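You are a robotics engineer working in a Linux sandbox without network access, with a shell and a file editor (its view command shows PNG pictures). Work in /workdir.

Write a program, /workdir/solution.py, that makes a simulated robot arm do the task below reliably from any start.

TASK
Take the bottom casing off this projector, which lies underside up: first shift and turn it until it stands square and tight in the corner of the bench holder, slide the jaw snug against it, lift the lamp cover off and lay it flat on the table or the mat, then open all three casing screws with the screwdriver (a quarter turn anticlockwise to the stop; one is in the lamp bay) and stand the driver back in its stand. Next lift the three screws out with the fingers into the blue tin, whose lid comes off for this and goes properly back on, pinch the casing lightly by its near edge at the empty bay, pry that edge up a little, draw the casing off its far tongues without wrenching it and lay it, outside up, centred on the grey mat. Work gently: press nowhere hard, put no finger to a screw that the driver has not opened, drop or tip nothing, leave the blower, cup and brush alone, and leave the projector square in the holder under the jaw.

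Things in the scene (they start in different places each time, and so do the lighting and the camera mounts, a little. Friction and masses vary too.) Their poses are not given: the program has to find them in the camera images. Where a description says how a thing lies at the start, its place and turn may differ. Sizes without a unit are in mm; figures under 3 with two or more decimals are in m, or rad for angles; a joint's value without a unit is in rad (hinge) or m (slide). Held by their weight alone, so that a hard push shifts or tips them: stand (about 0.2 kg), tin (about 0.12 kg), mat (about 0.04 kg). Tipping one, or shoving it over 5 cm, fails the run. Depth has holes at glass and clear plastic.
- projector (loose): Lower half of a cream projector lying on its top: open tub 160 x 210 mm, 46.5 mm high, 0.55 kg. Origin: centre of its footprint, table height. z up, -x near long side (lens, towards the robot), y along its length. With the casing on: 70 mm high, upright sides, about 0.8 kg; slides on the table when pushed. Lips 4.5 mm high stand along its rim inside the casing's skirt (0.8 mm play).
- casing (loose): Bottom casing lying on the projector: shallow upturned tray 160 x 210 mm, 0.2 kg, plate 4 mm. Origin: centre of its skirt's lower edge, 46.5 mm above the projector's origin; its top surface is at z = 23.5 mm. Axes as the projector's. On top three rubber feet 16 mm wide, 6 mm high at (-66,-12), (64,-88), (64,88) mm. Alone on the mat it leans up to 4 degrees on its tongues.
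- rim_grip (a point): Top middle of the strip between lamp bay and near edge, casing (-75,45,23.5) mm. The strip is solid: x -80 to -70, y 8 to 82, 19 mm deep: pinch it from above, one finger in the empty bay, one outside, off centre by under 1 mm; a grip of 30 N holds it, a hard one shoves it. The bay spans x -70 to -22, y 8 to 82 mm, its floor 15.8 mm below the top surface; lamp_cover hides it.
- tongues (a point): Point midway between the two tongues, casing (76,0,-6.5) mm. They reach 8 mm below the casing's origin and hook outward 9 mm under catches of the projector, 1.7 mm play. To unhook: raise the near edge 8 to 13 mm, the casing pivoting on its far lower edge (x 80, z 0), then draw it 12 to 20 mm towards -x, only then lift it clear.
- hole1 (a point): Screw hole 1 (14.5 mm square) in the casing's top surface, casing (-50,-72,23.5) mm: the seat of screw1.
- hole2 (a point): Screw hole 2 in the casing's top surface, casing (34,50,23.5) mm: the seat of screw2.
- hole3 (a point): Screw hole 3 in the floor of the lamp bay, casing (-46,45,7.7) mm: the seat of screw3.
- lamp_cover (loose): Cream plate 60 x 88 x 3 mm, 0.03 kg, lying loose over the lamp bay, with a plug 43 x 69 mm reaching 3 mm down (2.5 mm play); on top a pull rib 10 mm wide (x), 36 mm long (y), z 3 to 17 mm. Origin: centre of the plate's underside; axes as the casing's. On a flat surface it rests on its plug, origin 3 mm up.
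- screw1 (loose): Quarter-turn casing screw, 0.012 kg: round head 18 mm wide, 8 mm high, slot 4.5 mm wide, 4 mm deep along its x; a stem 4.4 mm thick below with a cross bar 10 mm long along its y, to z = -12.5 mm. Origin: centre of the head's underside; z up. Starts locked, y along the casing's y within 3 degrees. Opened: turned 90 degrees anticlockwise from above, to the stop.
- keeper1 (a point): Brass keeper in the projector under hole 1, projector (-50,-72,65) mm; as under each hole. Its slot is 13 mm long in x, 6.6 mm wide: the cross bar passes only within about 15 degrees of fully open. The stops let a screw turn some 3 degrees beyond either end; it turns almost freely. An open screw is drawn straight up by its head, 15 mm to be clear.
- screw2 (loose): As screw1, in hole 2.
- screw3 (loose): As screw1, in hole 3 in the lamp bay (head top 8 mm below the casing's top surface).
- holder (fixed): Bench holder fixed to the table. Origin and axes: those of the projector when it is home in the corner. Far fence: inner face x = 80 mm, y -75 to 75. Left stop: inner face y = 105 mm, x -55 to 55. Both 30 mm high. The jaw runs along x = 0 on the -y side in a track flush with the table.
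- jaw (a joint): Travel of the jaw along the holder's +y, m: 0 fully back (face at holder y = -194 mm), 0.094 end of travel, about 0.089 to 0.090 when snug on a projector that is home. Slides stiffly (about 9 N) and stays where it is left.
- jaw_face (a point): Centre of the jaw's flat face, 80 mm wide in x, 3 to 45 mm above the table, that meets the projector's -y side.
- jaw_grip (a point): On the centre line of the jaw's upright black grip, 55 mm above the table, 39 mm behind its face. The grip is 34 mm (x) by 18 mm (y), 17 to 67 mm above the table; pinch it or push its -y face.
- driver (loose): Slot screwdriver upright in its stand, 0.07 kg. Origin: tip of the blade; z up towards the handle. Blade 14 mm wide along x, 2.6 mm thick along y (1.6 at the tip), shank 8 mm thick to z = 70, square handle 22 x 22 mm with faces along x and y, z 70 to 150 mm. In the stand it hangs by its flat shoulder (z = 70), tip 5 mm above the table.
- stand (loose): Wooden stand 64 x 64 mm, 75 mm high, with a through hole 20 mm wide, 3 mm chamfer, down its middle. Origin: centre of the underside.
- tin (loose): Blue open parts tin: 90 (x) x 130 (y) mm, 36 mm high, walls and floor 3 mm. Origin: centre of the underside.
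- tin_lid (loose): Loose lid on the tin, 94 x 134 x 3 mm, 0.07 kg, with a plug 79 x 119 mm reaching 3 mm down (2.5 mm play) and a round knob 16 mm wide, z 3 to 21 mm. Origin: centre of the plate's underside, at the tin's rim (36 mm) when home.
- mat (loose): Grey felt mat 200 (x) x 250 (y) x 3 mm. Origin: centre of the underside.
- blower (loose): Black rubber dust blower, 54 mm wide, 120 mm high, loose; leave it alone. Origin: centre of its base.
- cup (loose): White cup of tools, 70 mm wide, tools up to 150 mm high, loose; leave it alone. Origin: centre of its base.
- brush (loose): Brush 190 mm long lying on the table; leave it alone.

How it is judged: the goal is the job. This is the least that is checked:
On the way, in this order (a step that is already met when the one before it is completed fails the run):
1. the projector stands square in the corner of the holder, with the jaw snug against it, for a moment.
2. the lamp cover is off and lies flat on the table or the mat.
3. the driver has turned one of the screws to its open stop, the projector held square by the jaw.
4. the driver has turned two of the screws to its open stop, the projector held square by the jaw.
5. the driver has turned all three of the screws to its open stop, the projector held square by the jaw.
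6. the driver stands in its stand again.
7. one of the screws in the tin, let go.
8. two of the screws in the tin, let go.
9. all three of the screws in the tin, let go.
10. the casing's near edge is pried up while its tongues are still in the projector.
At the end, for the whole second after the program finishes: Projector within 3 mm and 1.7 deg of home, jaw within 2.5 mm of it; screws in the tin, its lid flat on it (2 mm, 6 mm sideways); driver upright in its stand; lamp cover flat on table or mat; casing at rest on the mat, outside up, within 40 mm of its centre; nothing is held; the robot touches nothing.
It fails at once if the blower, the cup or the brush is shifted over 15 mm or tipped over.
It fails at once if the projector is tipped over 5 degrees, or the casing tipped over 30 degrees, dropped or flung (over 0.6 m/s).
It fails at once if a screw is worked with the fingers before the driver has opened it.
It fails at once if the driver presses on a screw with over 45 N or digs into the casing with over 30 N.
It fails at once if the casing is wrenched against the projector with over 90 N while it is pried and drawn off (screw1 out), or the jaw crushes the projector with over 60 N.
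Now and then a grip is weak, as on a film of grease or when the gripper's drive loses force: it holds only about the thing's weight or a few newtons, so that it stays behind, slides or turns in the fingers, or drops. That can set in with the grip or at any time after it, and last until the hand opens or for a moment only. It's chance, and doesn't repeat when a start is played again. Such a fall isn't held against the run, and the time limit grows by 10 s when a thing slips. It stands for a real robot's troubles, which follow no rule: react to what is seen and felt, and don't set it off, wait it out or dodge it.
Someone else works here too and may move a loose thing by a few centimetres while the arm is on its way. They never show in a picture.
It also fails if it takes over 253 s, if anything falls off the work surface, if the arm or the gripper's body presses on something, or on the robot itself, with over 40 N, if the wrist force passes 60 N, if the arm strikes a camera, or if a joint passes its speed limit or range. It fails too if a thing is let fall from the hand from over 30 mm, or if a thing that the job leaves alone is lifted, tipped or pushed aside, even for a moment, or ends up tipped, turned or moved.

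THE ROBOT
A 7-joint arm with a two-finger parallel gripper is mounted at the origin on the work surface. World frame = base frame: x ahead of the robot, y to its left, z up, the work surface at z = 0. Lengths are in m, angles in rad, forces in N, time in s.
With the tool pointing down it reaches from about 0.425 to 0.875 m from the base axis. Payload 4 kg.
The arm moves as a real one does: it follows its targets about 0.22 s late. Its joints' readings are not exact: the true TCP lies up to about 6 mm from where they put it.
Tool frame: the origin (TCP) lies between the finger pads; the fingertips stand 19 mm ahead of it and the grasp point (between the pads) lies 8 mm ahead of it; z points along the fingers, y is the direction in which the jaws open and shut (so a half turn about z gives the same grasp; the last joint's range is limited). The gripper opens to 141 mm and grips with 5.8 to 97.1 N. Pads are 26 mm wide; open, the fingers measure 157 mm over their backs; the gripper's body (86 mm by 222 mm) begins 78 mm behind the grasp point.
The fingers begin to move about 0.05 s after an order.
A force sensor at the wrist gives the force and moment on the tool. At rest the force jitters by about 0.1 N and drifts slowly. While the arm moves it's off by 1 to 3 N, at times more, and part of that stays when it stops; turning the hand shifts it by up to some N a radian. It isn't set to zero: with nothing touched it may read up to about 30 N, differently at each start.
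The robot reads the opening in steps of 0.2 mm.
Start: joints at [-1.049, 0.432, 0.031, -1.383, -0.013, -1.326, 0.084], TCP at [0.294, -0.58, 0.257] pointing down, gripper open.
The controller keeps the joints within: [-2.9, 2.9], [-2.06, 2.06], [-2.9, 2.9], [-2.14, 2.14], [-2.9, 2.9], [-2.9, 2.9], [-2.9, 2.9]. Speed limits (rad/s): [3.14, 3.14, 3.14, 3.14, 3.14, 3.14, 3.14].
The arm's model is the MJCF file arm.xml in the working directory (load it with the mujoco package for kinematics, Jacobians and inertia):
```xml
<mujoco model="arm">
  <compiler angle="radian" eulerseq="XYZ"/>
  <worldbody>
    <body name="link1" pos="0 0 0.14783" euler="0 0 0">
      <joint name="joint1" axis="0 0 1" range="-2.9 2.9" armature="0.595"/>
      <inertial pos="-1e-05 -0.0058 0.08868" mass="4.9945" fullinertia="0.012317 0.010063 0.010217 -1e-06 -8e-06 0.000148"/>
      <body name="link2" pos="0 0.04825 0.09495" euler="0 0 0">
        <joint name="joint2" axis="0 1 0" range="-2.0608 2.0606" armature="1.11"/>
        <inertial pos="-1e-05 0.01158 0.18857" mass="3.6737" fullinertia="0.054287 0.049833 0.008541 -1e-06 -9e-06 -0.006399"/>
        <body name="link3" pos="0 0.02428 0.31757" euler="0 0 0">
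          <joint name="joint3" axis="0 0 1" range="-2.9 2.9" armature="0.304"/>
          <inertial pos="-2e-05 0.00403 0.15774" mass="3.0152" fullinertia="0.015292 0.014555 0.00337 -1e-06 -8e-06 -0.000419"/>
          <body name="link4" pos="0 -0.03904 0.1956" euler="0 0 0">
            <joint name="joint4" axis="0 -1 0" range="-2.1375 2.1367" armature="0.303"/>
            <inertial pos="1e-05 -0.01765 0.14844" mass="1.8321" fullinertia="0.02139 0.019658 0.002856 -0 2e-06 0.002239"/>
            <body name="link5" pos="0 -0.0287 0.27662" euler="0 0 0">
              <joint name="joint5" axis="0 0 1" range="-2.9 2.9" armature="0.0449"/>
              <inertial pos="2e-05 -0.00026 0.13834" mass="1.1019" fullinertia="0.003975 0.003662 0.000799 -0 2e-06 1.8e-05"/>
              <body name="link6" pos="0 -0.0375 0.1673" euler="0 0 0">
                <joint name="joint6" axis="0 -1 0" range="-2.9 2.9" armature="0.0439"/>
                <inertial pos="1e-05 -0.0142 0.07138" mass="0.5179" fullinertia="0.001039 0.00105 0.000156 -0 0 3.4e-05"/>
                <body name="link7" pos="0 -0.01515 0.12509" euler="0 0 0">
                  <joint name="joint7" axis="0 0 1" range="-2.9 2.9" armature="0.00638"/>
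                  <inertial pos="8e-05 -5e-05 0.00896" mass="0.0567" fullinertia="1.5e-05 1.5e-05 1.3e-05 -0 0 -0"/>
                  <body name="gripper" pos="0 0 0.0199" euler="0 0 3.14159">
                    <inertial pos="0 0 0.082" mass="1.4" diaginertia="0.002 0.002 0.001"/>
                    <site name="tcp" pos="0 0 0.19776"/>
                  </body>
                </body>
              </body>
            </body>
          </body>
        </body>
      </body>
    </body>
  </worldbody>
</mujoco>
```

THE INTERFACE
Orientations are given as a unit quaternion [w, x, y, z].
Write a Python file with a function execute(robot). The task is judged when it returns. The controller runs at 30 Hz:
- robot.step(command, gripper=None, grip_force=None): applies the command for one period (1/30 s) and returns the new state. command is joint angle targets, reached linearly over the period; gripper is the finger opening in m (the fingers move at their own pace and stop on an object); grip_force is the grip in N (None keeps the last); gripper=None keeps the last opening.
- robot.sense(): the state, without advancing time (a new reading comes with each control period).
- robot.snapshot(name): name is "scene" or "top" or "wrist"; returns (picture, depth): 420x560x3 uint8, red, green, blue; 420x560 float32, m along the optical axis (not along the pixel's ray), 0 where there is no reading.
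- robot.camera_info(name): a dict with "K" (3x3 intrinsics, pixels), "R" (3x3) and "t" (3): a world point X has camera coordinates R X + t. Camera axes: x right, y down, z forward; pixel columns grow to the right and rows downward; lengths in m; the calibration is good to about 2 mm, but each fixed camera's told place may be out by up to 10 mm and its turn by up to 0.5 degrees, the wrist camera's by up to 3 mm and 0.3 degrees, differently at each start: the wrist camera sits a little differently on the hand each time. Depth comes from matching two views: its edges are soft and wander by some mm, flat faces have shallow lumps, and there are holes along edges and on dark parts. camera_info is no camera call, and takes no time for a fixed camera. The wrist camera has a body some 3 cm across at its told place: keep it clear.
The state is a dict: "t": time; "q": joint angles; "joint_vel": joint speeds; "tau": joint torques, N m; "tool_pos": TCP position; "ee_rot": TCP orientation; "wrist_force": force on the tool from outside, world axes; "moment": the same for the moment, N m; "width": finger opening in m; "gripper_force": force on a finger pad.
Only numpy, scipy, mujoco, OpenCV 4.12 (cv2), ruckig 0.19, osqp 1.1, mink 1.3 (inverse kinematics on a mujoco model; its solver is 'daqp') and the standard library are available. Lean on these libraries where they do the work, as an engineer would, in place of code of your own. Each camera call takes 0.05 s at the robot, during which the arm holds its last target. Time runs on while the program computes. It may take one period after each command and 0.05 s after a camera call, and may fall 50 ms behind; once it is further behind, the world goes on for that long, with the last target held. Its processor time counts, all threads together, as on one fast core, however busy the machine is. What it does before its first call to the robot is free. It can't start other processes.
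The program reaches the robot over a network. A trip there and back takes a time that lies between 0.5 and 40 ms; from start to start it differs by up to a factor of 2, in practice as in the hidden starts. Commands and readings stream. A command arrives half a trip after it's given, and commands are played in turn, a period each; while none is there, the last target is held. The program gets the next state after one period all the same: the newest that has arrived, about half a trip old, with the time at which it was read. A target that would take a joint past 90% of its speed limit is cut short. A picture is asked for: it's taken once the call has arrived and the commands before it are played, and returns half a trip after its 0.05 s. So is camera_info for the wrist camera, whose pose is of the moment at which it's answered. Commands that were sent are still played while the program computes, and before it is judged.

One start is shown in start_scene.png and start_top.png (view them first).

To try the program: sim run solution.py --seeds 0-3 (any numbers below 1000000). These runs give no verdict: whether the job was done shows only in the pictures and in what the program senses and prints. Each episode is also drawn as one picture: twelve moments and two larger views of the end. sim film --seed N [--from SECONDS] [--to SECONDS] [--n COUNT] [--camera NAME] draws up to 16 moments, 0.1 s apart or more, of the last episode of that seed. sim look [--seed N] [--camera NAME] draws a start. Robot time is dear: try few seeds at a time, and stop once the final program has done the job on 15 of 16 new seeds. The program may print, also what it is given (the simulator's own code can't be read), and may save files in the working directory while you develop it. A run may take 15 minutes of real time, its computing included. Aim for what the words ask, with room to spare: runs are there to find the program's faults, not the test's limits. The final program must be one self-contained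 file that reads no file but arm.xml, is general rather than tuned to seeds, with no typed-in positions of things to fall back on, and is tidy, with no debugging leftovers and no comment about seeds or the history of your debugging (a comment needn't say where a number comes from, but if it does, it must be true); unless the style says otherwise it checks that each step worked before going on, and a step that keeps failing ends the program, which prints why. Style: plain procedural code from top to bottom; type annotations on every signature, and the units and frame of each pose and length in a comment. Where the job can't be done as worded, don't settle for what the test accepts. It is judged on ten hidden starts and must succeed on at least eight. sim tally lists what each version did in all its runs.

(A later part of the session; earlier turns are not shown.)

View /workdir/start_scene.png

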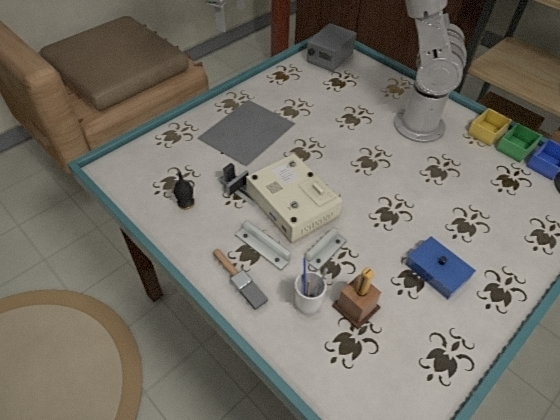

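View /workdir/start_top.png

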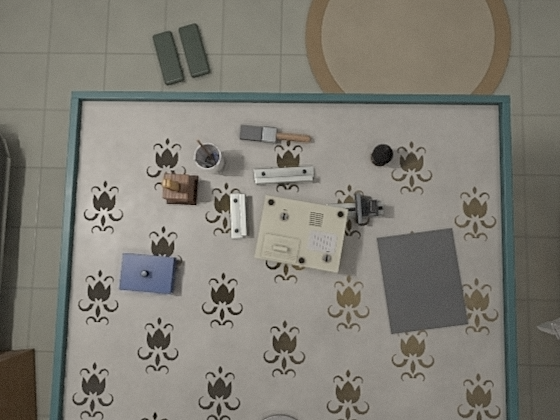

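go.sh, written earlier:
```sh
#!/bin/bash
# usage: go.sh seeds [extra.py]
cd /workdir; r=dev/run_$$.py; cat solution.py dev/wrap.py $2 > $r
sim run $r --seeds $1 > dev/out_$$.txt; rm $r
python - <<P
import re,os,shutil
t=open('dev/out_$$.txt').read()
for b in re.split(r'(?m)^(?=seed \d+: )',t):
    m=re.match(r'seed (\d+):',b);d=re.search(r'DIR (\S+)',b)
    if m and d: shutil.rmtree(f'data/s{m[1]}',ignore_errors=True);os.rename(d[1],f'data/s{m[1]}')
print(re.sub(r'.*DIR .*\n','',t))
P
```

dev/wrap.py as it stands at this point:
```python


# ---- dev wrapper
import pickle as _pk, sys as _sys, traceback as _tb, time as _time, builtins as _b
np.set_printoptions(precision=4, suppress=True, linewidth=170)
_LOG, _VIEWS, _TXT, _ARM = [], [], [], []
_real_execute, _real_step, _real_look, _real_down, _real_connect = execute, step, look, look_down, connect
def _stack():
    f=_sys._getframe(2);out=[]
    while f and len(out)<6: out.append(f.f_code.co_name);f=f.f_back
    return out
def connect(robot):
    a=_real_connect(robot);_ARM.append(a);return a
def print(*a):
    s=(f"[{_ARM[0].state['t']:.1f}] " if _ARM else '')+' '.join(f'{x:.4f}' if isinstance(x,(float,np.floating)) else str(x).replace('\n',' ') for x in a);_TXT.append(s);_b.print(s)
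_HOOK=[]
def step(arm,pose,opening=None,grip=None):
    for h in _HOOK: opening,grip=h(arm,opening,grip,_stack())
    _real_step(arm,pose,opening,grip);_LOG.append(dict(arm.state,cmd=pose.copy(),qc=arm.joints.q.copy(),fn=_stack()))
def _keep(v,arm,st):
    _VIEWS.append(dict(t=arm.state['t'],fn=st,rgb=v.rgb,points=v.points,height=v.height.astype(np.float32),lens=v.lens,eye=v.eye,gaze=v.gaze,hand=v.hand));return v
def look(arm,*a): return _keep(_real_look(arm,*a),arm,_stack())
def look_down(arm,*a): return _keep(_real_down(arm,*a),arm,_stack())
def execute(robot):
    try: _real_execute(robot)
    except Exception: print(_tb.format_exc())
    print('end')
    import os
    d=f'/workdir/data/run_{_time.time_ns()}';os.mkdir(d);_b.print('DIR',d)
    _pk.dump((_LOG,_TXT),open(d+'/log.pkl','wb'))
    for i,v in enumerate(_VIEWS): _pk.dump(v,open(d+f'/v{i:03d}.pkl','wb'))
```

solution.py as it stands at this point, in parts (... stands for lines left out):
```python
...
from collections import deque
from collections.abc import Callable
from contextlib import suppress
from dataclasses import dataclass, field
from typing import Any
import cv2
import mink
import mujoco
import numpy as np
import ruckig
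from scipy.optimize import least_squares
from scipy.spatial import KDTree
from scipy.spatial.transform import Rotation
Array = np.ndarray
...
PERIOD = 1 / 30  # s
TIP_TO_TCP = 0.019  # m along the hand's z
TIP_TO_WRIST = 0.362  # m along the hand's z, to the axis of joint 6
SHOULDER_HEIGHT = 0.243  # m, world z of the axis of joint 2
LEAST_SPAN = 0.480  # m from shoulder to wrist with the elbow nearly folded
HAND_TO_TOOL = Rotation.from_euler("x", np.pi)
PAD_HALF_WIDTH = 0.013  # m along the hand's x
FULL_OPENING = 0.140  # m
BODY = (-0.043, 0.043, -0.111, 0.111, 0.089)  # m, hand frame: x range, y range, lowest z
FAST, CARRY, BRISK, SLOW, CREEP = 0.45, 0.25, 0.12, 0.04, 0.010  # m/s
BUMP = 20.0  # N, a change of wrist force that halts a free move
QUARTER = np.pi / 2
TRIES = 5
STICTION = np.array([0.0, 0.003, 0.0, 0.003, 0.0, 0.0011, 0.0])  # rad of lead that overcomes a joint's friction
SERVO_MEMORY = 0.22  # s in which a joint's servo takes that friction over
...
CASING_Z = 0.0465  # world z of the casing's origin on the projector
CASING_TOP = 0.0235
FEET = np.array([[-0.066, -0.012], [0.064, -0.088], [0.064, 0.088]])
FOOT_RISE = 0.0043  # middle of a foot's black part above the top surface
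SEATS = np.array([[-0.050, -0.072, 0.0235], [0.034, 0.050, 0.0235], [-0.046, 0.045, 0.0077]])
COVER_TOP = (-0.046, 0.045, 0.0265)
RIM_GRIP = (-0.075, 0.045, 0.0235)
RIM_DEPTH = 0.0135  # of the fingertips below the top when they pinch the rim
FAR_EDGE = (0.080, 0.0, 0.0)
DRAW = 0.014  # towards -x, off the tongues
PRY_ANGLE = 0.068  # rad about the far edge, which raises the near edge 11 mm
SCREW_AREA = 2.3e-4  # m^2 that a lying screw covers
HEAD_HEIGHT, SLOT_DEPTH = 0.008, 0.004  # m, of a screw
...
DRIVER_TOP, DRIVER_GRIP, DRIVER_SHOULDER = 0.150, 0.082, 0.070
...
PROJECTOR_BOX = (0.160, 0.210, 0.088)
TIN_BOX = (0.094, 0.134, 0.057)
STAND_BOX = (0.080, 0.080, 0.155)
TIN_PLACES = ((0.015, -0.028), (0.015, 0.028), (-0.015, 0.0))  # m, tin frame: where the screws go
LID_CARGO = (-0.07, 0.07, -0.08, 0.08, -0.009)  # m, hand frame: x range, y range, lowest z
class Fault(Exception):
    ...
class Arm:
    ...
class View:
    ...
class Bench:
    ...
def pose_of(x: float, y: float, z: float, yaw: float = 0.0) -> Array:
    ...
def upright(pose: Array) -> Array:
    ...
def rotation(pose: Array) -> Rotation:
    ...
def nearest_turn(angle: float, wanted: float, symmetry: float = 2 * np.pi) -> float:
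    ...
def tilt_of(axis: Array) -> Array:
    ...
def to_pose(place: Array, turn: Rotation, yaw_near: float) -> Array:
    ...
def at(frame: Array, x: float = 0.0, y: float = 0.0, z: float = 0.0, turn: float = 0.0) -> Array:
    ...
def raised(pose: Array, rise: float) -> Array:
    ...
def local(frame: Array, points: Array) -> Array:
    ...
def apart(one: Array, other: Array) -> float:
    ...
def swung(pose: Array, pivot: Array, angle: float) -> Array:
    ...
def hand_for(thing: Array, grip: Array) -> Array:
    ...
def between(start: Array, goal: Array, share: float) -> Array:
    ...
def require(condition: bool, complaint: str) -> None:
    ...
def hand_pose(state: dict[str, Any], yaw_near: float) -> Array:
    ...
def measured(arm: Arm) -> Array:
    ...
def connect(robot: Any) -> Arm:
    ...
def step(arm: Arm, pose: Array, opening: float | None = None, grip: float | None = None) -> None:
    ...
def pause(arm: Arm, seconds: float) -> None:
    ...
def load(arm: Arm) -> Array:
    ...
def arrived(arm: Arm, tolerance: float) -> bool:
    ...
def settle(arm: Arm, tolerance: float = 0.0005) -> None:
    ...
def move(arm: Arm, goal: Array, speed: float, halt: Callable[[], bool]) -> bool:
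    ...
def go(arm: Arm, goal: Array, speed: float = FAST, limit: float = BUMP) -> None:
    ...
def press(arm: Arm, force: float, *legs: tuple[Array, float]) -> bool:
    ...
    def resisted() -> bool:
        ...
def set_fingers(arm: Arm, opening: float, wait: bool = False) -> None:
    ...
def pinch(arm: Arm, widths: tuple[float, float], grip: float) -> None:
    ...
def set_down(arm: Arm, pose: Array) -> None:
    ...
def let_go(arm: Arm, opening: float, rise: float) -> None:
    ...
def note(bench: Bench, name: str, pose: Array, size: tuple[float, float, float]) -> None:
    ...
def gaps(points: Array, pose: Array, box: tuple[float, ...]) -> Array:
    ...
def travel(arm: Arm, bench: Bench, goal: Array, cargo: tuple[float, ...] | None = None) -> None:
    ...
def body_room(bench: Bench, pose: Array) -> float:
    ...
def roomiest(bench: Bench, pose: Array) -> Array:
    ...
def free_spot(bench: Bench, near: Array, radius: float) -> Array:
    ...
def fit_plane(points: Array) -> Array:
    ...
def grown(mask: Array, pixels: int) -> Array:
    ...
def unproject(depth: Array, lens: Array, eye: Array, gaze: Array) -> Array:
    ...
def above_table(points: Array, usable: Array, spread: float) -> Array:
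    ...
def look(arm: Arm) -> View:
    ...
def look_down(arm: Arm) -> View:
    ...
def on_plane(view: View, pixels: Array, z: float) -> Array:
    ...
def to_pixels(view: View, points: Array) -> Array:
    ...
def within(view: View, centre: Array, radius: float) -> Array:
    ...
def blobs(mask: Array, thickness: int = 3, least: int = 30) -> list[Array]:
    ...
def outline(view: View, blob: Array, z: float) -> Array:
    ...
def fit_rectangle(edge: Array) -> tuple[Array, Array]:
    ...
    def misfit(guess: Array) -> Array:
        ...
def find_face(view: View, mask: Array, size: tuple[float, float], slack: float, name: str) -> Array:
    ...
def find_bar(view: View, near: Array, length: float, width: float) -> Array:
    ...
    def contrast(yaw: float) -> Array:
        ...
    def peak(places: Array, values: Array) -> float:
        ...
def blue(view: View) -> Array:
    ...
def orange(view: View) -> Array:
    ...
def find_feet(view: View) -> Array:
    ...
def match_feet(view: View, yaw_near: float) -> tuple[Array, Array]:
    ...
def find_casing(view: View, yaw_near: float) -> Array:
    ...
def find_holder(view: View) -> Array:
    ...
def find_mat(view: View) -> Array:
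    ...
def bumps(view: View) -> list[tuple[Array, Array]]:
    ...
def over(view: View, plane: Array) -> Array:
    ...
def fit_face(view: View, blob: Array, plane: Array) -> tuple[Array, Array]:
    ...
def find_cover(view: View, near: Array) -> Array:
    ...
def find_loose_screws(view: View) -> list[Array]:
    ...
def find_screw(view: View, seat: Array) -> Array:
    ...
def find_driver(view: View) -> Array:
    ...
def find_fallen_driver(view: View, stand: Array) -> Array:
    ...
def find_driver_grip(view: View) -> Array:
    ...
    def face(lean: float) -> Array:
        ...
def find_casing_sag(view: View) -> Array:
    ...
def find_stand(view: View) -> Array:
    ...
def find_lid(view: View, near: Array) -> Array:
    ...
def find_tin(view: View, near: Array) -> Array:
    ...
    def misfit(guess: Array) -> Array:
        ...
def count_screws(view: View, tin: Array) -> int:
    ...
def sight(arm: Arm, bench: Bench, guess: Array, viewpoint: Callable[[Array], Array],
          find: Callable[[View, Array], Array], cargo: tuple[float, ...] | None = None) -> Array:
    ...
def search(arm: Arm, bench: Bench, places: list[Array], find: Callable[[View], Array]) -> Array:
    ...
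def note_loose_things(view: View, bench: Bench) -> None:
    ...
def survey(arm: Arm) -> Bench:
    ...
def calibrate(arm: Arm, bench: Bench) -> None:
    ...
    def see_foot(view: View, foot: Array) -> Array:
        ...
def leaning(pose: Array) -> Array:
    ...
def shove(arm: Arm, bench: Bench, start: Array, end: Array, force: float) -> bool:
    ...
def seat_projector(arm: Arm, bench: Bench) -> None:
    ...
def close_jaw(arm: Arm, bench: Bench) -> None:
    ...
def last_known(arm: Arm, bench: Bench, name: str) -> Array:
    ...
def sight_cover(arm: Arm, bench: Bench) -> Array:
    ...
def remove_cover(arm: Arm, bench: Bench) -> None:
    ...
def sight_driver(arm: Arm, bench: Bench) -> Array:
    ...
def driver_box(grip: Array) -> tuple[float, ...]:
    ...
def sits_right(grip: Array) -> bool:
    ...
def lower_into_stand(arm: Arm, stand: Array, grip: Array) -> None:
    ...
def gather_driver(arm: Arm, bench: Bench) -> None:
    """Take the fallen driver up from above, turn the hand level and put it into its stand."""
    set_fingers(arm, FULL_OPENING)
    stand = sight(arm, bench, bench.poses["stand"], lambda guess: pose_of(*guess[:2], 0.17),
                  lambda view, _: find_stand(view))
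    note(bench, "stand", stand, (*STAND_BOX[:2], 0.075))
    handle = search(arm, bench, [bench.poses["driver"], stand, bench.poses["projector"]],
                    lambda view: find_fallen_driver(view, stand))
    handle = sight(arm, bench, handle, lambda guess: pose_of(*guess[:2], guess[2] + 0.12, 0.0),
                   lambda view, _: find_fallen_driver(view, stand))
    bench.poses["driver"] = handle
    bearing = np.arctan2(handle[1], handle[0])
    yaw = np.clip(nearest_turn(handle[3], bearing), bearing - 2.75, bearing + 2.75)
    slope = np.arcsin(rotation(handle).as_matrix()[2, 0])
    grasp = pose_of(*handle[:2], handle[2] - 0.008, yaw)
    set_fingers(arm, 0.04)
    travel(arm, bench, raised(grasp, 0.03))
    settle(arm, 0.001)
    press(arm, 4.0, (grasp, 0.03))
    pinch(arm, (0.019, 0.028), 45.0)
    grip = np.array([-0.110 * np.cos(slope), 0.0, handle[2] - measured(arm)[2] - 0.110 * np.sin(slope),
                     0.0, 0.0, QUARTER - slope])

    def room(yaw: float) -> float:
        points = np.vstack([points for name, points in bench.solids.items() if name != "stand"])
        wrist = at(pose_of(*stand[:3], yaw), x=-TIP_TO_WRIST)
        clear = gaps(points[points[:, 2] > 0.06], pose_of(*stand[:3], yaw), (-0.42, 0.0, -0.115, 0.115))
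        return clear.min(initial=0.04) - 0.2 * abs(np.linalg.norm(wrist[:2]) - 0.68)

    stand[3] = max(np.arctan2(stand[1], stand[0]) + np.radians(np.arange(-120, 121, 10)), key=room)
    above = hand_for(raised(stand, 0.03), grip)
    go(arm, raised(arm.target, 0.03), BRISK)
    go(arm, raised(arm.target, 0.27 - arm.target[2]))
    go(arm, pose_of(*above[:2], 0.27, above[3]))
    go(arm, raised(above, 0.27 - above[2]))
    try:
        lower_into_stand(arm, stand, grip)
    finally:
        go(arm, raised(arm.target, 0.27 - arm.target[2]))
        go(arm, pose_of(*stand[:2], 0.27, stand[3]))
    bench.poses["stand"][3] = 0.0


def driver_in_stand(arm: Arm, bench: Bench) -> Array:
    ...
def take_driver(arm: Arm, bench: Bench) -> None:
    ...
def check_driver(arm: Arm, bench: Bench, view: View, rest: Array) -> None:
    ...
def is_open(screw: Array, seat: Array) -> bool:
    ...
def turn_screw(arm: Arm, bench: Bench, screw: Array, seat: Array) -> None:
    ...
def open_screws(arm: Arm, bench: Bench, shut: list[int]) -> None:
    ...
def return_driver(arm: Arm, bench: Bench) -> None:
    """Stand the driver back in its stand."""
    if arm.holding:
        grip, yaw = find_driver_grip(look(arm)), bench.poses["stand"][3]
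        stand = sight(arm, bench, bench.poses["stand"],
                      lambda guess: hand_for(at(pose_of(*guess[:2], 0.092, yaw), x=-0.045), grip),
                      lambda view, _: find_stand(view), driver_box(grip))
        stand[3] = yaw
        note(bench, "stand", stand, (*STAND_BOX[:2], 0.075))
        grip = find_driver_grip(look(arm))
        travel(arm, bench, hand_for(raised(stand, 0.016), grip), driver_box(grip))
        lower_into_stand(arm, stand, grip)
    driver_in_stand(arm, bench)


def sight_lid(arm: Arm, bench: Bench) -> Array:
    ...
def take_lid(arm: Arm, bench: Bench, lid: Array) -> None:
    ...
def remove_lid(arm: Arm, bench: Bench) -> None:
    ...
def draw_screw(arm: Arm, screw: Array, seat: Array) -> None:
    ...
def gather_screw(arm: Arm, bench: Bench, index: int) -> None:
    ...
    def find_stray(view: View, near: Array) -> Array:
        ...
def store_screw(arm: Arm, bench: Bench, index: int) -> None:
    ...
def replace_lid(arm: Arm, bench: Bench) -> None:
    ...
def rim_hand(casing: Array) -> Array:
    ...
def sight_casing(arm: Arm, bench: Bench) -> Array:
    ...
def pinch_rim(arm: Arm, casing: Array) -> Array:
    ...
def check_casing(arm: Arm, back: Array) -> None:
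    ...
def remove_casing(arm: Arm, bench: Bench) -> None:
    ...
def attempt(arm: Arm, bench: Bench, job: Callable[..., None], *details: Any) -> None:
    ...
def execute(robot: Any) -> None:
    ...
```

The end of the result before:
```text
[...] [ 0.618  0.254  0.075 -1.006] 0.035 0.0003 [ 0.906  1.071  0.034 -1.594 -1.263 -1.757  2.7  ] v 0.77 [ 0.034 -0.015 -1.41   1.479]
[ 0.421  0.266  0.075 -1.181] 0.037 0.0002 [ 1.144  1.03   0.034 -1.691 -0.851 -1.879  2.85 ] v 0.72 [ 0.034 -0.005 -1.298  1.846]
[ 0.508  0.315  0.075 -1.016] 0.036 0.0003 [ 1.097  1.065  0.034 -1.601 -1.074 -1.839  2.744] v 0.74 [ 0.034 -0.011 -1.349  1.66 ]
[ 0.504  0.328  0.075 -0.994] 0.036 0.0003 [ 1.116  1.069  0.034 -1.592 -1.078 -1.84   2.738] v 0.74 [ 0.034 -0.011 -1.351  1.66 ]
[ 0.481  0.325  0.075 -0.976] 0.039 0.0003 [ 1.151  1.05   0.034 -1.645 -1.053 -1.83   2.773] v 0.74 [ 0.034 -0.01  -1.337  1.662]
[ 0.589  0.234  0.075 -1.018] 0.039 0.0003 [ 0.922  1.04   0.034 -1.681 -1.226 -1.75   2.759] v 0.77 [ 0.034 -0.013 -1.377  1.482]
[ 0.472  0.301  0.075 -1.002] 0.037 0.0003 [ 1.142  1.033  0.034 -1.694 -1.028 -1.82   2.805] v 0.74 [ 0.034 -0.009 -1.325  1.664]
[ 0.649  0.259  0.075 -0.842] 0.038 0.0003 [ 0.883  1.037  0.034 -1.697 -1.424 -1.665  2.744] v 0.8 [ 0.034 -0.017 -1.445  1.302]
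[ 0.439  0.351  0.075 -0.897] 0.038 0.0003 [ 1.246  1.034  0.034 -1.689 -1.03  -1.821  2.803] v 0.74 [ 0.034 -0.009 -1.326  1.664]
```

```bash
cd /workdir; python - <<'E'
exec(open('/workdir/dev/ed.py').read())
rep('''    try:
        lower_into_stand(arm, stand, grip)
    finally:
        go(arm, raised(arm.target, 0.27 - arm.target[2]))
        go(arm, pose_of(*stand[:2], 0.27, stand[3]))
''','''    lower_into_stand(arm, stand, grip)
    go(arm, raised(arm.target, 0.27 - arm.target[2]))
    go(arm, pose_of(*stand[:2], 0.27, stand[3]))
''')
rep('- 0.68)','- 0.74)')
save()
s=open('dev/wrap.py').read()
s=s.replace('len(out)<6','len(out)<9')
s+='''
def _inject(*specs):
    specs=list(specs);st=dict(p=None,n=0)
    def hook(arm,opening,grip,stack):
        if not arm.holding: st['p']=None
        elif st['p'] is None: st['p']=np.array(arm.state['tool_pos'])
        if st['n']>0:
            st['n']-=1
            return (0.0 if st['n']==0 else None),grip
        if st['p'] is not None:
            for sp in specs:
                if sp[0] in stack and np.linalg.norm((arm.state['tool_pos']-st['p'])[:2])>sp[1]:
                    specs.remove(sp);st['n']=sp[2] if len(sp)>2 else 8;print('INJECT',sp);return arm.state['width']+(0.008 if len(sp)==2 else 0.002),grip
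        return opening,grip
    _HOOK.append(hook)
'''
open('dev/wrap.py','w').write(s)
E
sed -i '/print("grip"/d;/print("screw"/d' solution.py
echo "_inject(('open_screws',0.09),('store_screw',0.2))" > dev/i1.py
echo "_inject(('remove_cover',0.07),('remove_lid',0.06),('remove_casing',0.12))" > dev/i2.py
echo "_inject(('store_screw',0.04),('replace_lid',0.1),('return_driver',0.12))" > dev/i3.py
(dev/go.sh 7 dev/i1.py > dev/o1.txt 2>&1 &  dev/go.sh 8 dev/i2.py > dev/o2.txt 2>&1 & dev/go.sh 10 dev/i3.py > dev/o3.txt 2>&1 & wait); cat dev/o[123].txt
```

```text
seed 7: ran (195.64 s, 0.38 s of it while the program computed)
  peaks (forces smoothed over 0.04 s; joint_speed as a share of its limit): {'wrist_N': 23.88, 'joint_speed': 0.73}
  printed:
    [13.1] calib [[  -0.2515    1.6217 -135.7894]  [  -0.1314    1.7215  -31.0192]] -0.0002 0.9957 3
    [14.5] seat -39.2685 -57.3290 9.4700
    [18.6] shove True -0.9971
    [24.0] shove True 1.1835
    [26.7] seat -0.6744 0.9092 -0.1625
    [32.7] shove True 1.8892
    [42.1] cover [ 0.4607 -0.1949  0.0061  0.0282 -0.005  -0.0071]
    [49.9] INJECT ('open_screws', 0.09)
    [50.6] open_screws: it slipped out of the fingers
    [97.2] depth -0.8908
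    [106.0] depth -1.3365
    [115.0] depth -1.4930
    [140.9] pick 1 [ 0.2559 -0.819   8.0064] -87.8007
    [144.6] INJECT ('store_screw', 0.2)
    [145.3] store_screw: it slipped out of the fingers
    [149.0] pick 2 [0.6687 0.5929 8.0273] -87.6330
    [159.4] pick 0 [-1.1624  0.1474  8.2214] -88.2611
    [172.8] tin [-0.0005  0.0013  0.0002 -0.0028  0.      0.    ]
    [175.4] lid on 0.0002
    [177.2] lid [ 0.2008 -0.1618  3.1872] [0.254  0.0947 0.061 ]
    [179.4] casing [ 0.4339 -0.137  -0.0297] [ 0.0512 -0.2555 -0.141 ]
    [180.9] shift [-0.7264  1.5756 -0.0173]
    [184.9] sag [ 0.0825 -0.5068 -0.2366]
    [187.0] sag [0.1251 1.5673 0.1481]
    [191.4] casing down -0.0001
    [194.0] mat seen
    [194.0] casing [-0.0017  0.0044  0.0042 -0.0144 -0.058  -0.0145]
    [194.0] Done: the casing lies on the mat.
    [194.0] end
seed 7 drawn, picture: /workdir/pics/film_38_7.png
1 run

seed 8: ran (55.07 s, 0.53 s of it while the program computed)
  peaks (forces smoothed over 0.04 s; joint_speed as a share of its limit): {'wrist_N': 24.19, 'joint_speed': 0.73}
  printed:
    [12.8] calib [[  -0.2464    1.6158 -135.7177]  [  -0.4807    1.8893  -31.0046]] -0.0001 0.9957 3
    [14.0] seat -55.5853 -41.0829 -12.5032
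    [18.6] shove True 0.0916
    [23.9] shove True 1.1041
    [26.9] seat 0.5996 1.6490 -0.0250
    [33.2] shove True 1.9048
    [37.8] remove_cover: it slipped out of the fingers
    [42.1] INJECT ('remove_cover', 0.07)
    [42.7] remove_cover: it slipped out of the fingers
    [45.9] remove_cover: the lamp cover is not to be seen
    [49.3] remove_cover: the lamp cover is not to be seen
    [53.0] remove_cover: the lamp cover is not to be seen
    [53.6] Stopped: remove_cover failed 5 times.
    [53.6] end
seed 8 drawn, picture: /workdir/pics/film_40_8.png
1 run

seed 10: stopped at 103.84 s: the arm or the gripper's body pressed on something with over 40 N (arm wrist1 on table_c0) (103.84 s, 0.42 s of it while the program computed)
  peaks (forces smoothed over 0.04 s; joint_speed as a share of its limit): {'wrist_N': 23.15, 'joint_speed': 0.73}
  printed:
    [12.6] calib [[  -1.2447    3.3231 -135.8102]  [  -1.1554    3.1185  -31.2881]] -0.0020 0.9929 3
    [13.7] seat -64.7021 -32.8227 -2.4665
    [18.0] shove True -1.2114
    [23.1] shove True 0.5775
    [26.1] seat 0.5304 0.5062 -0.0337
    [32.8] shove True 1.2435
    [42.4] cover [ 0.5162 -0.1369  0.0062 -0.065   0.0012 -0.0004]
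    [53.6] depth -1.6002
    [62.4] depth -0.9229
    [71.2] depth -1.0318
    [77.7] INJECT ('return_driver', 0.12)
    [79.4] return_driver: it slipped out of the fingers
seed 10 drawn, picture: /workdir/pics/film_39_10.png
1 run
```

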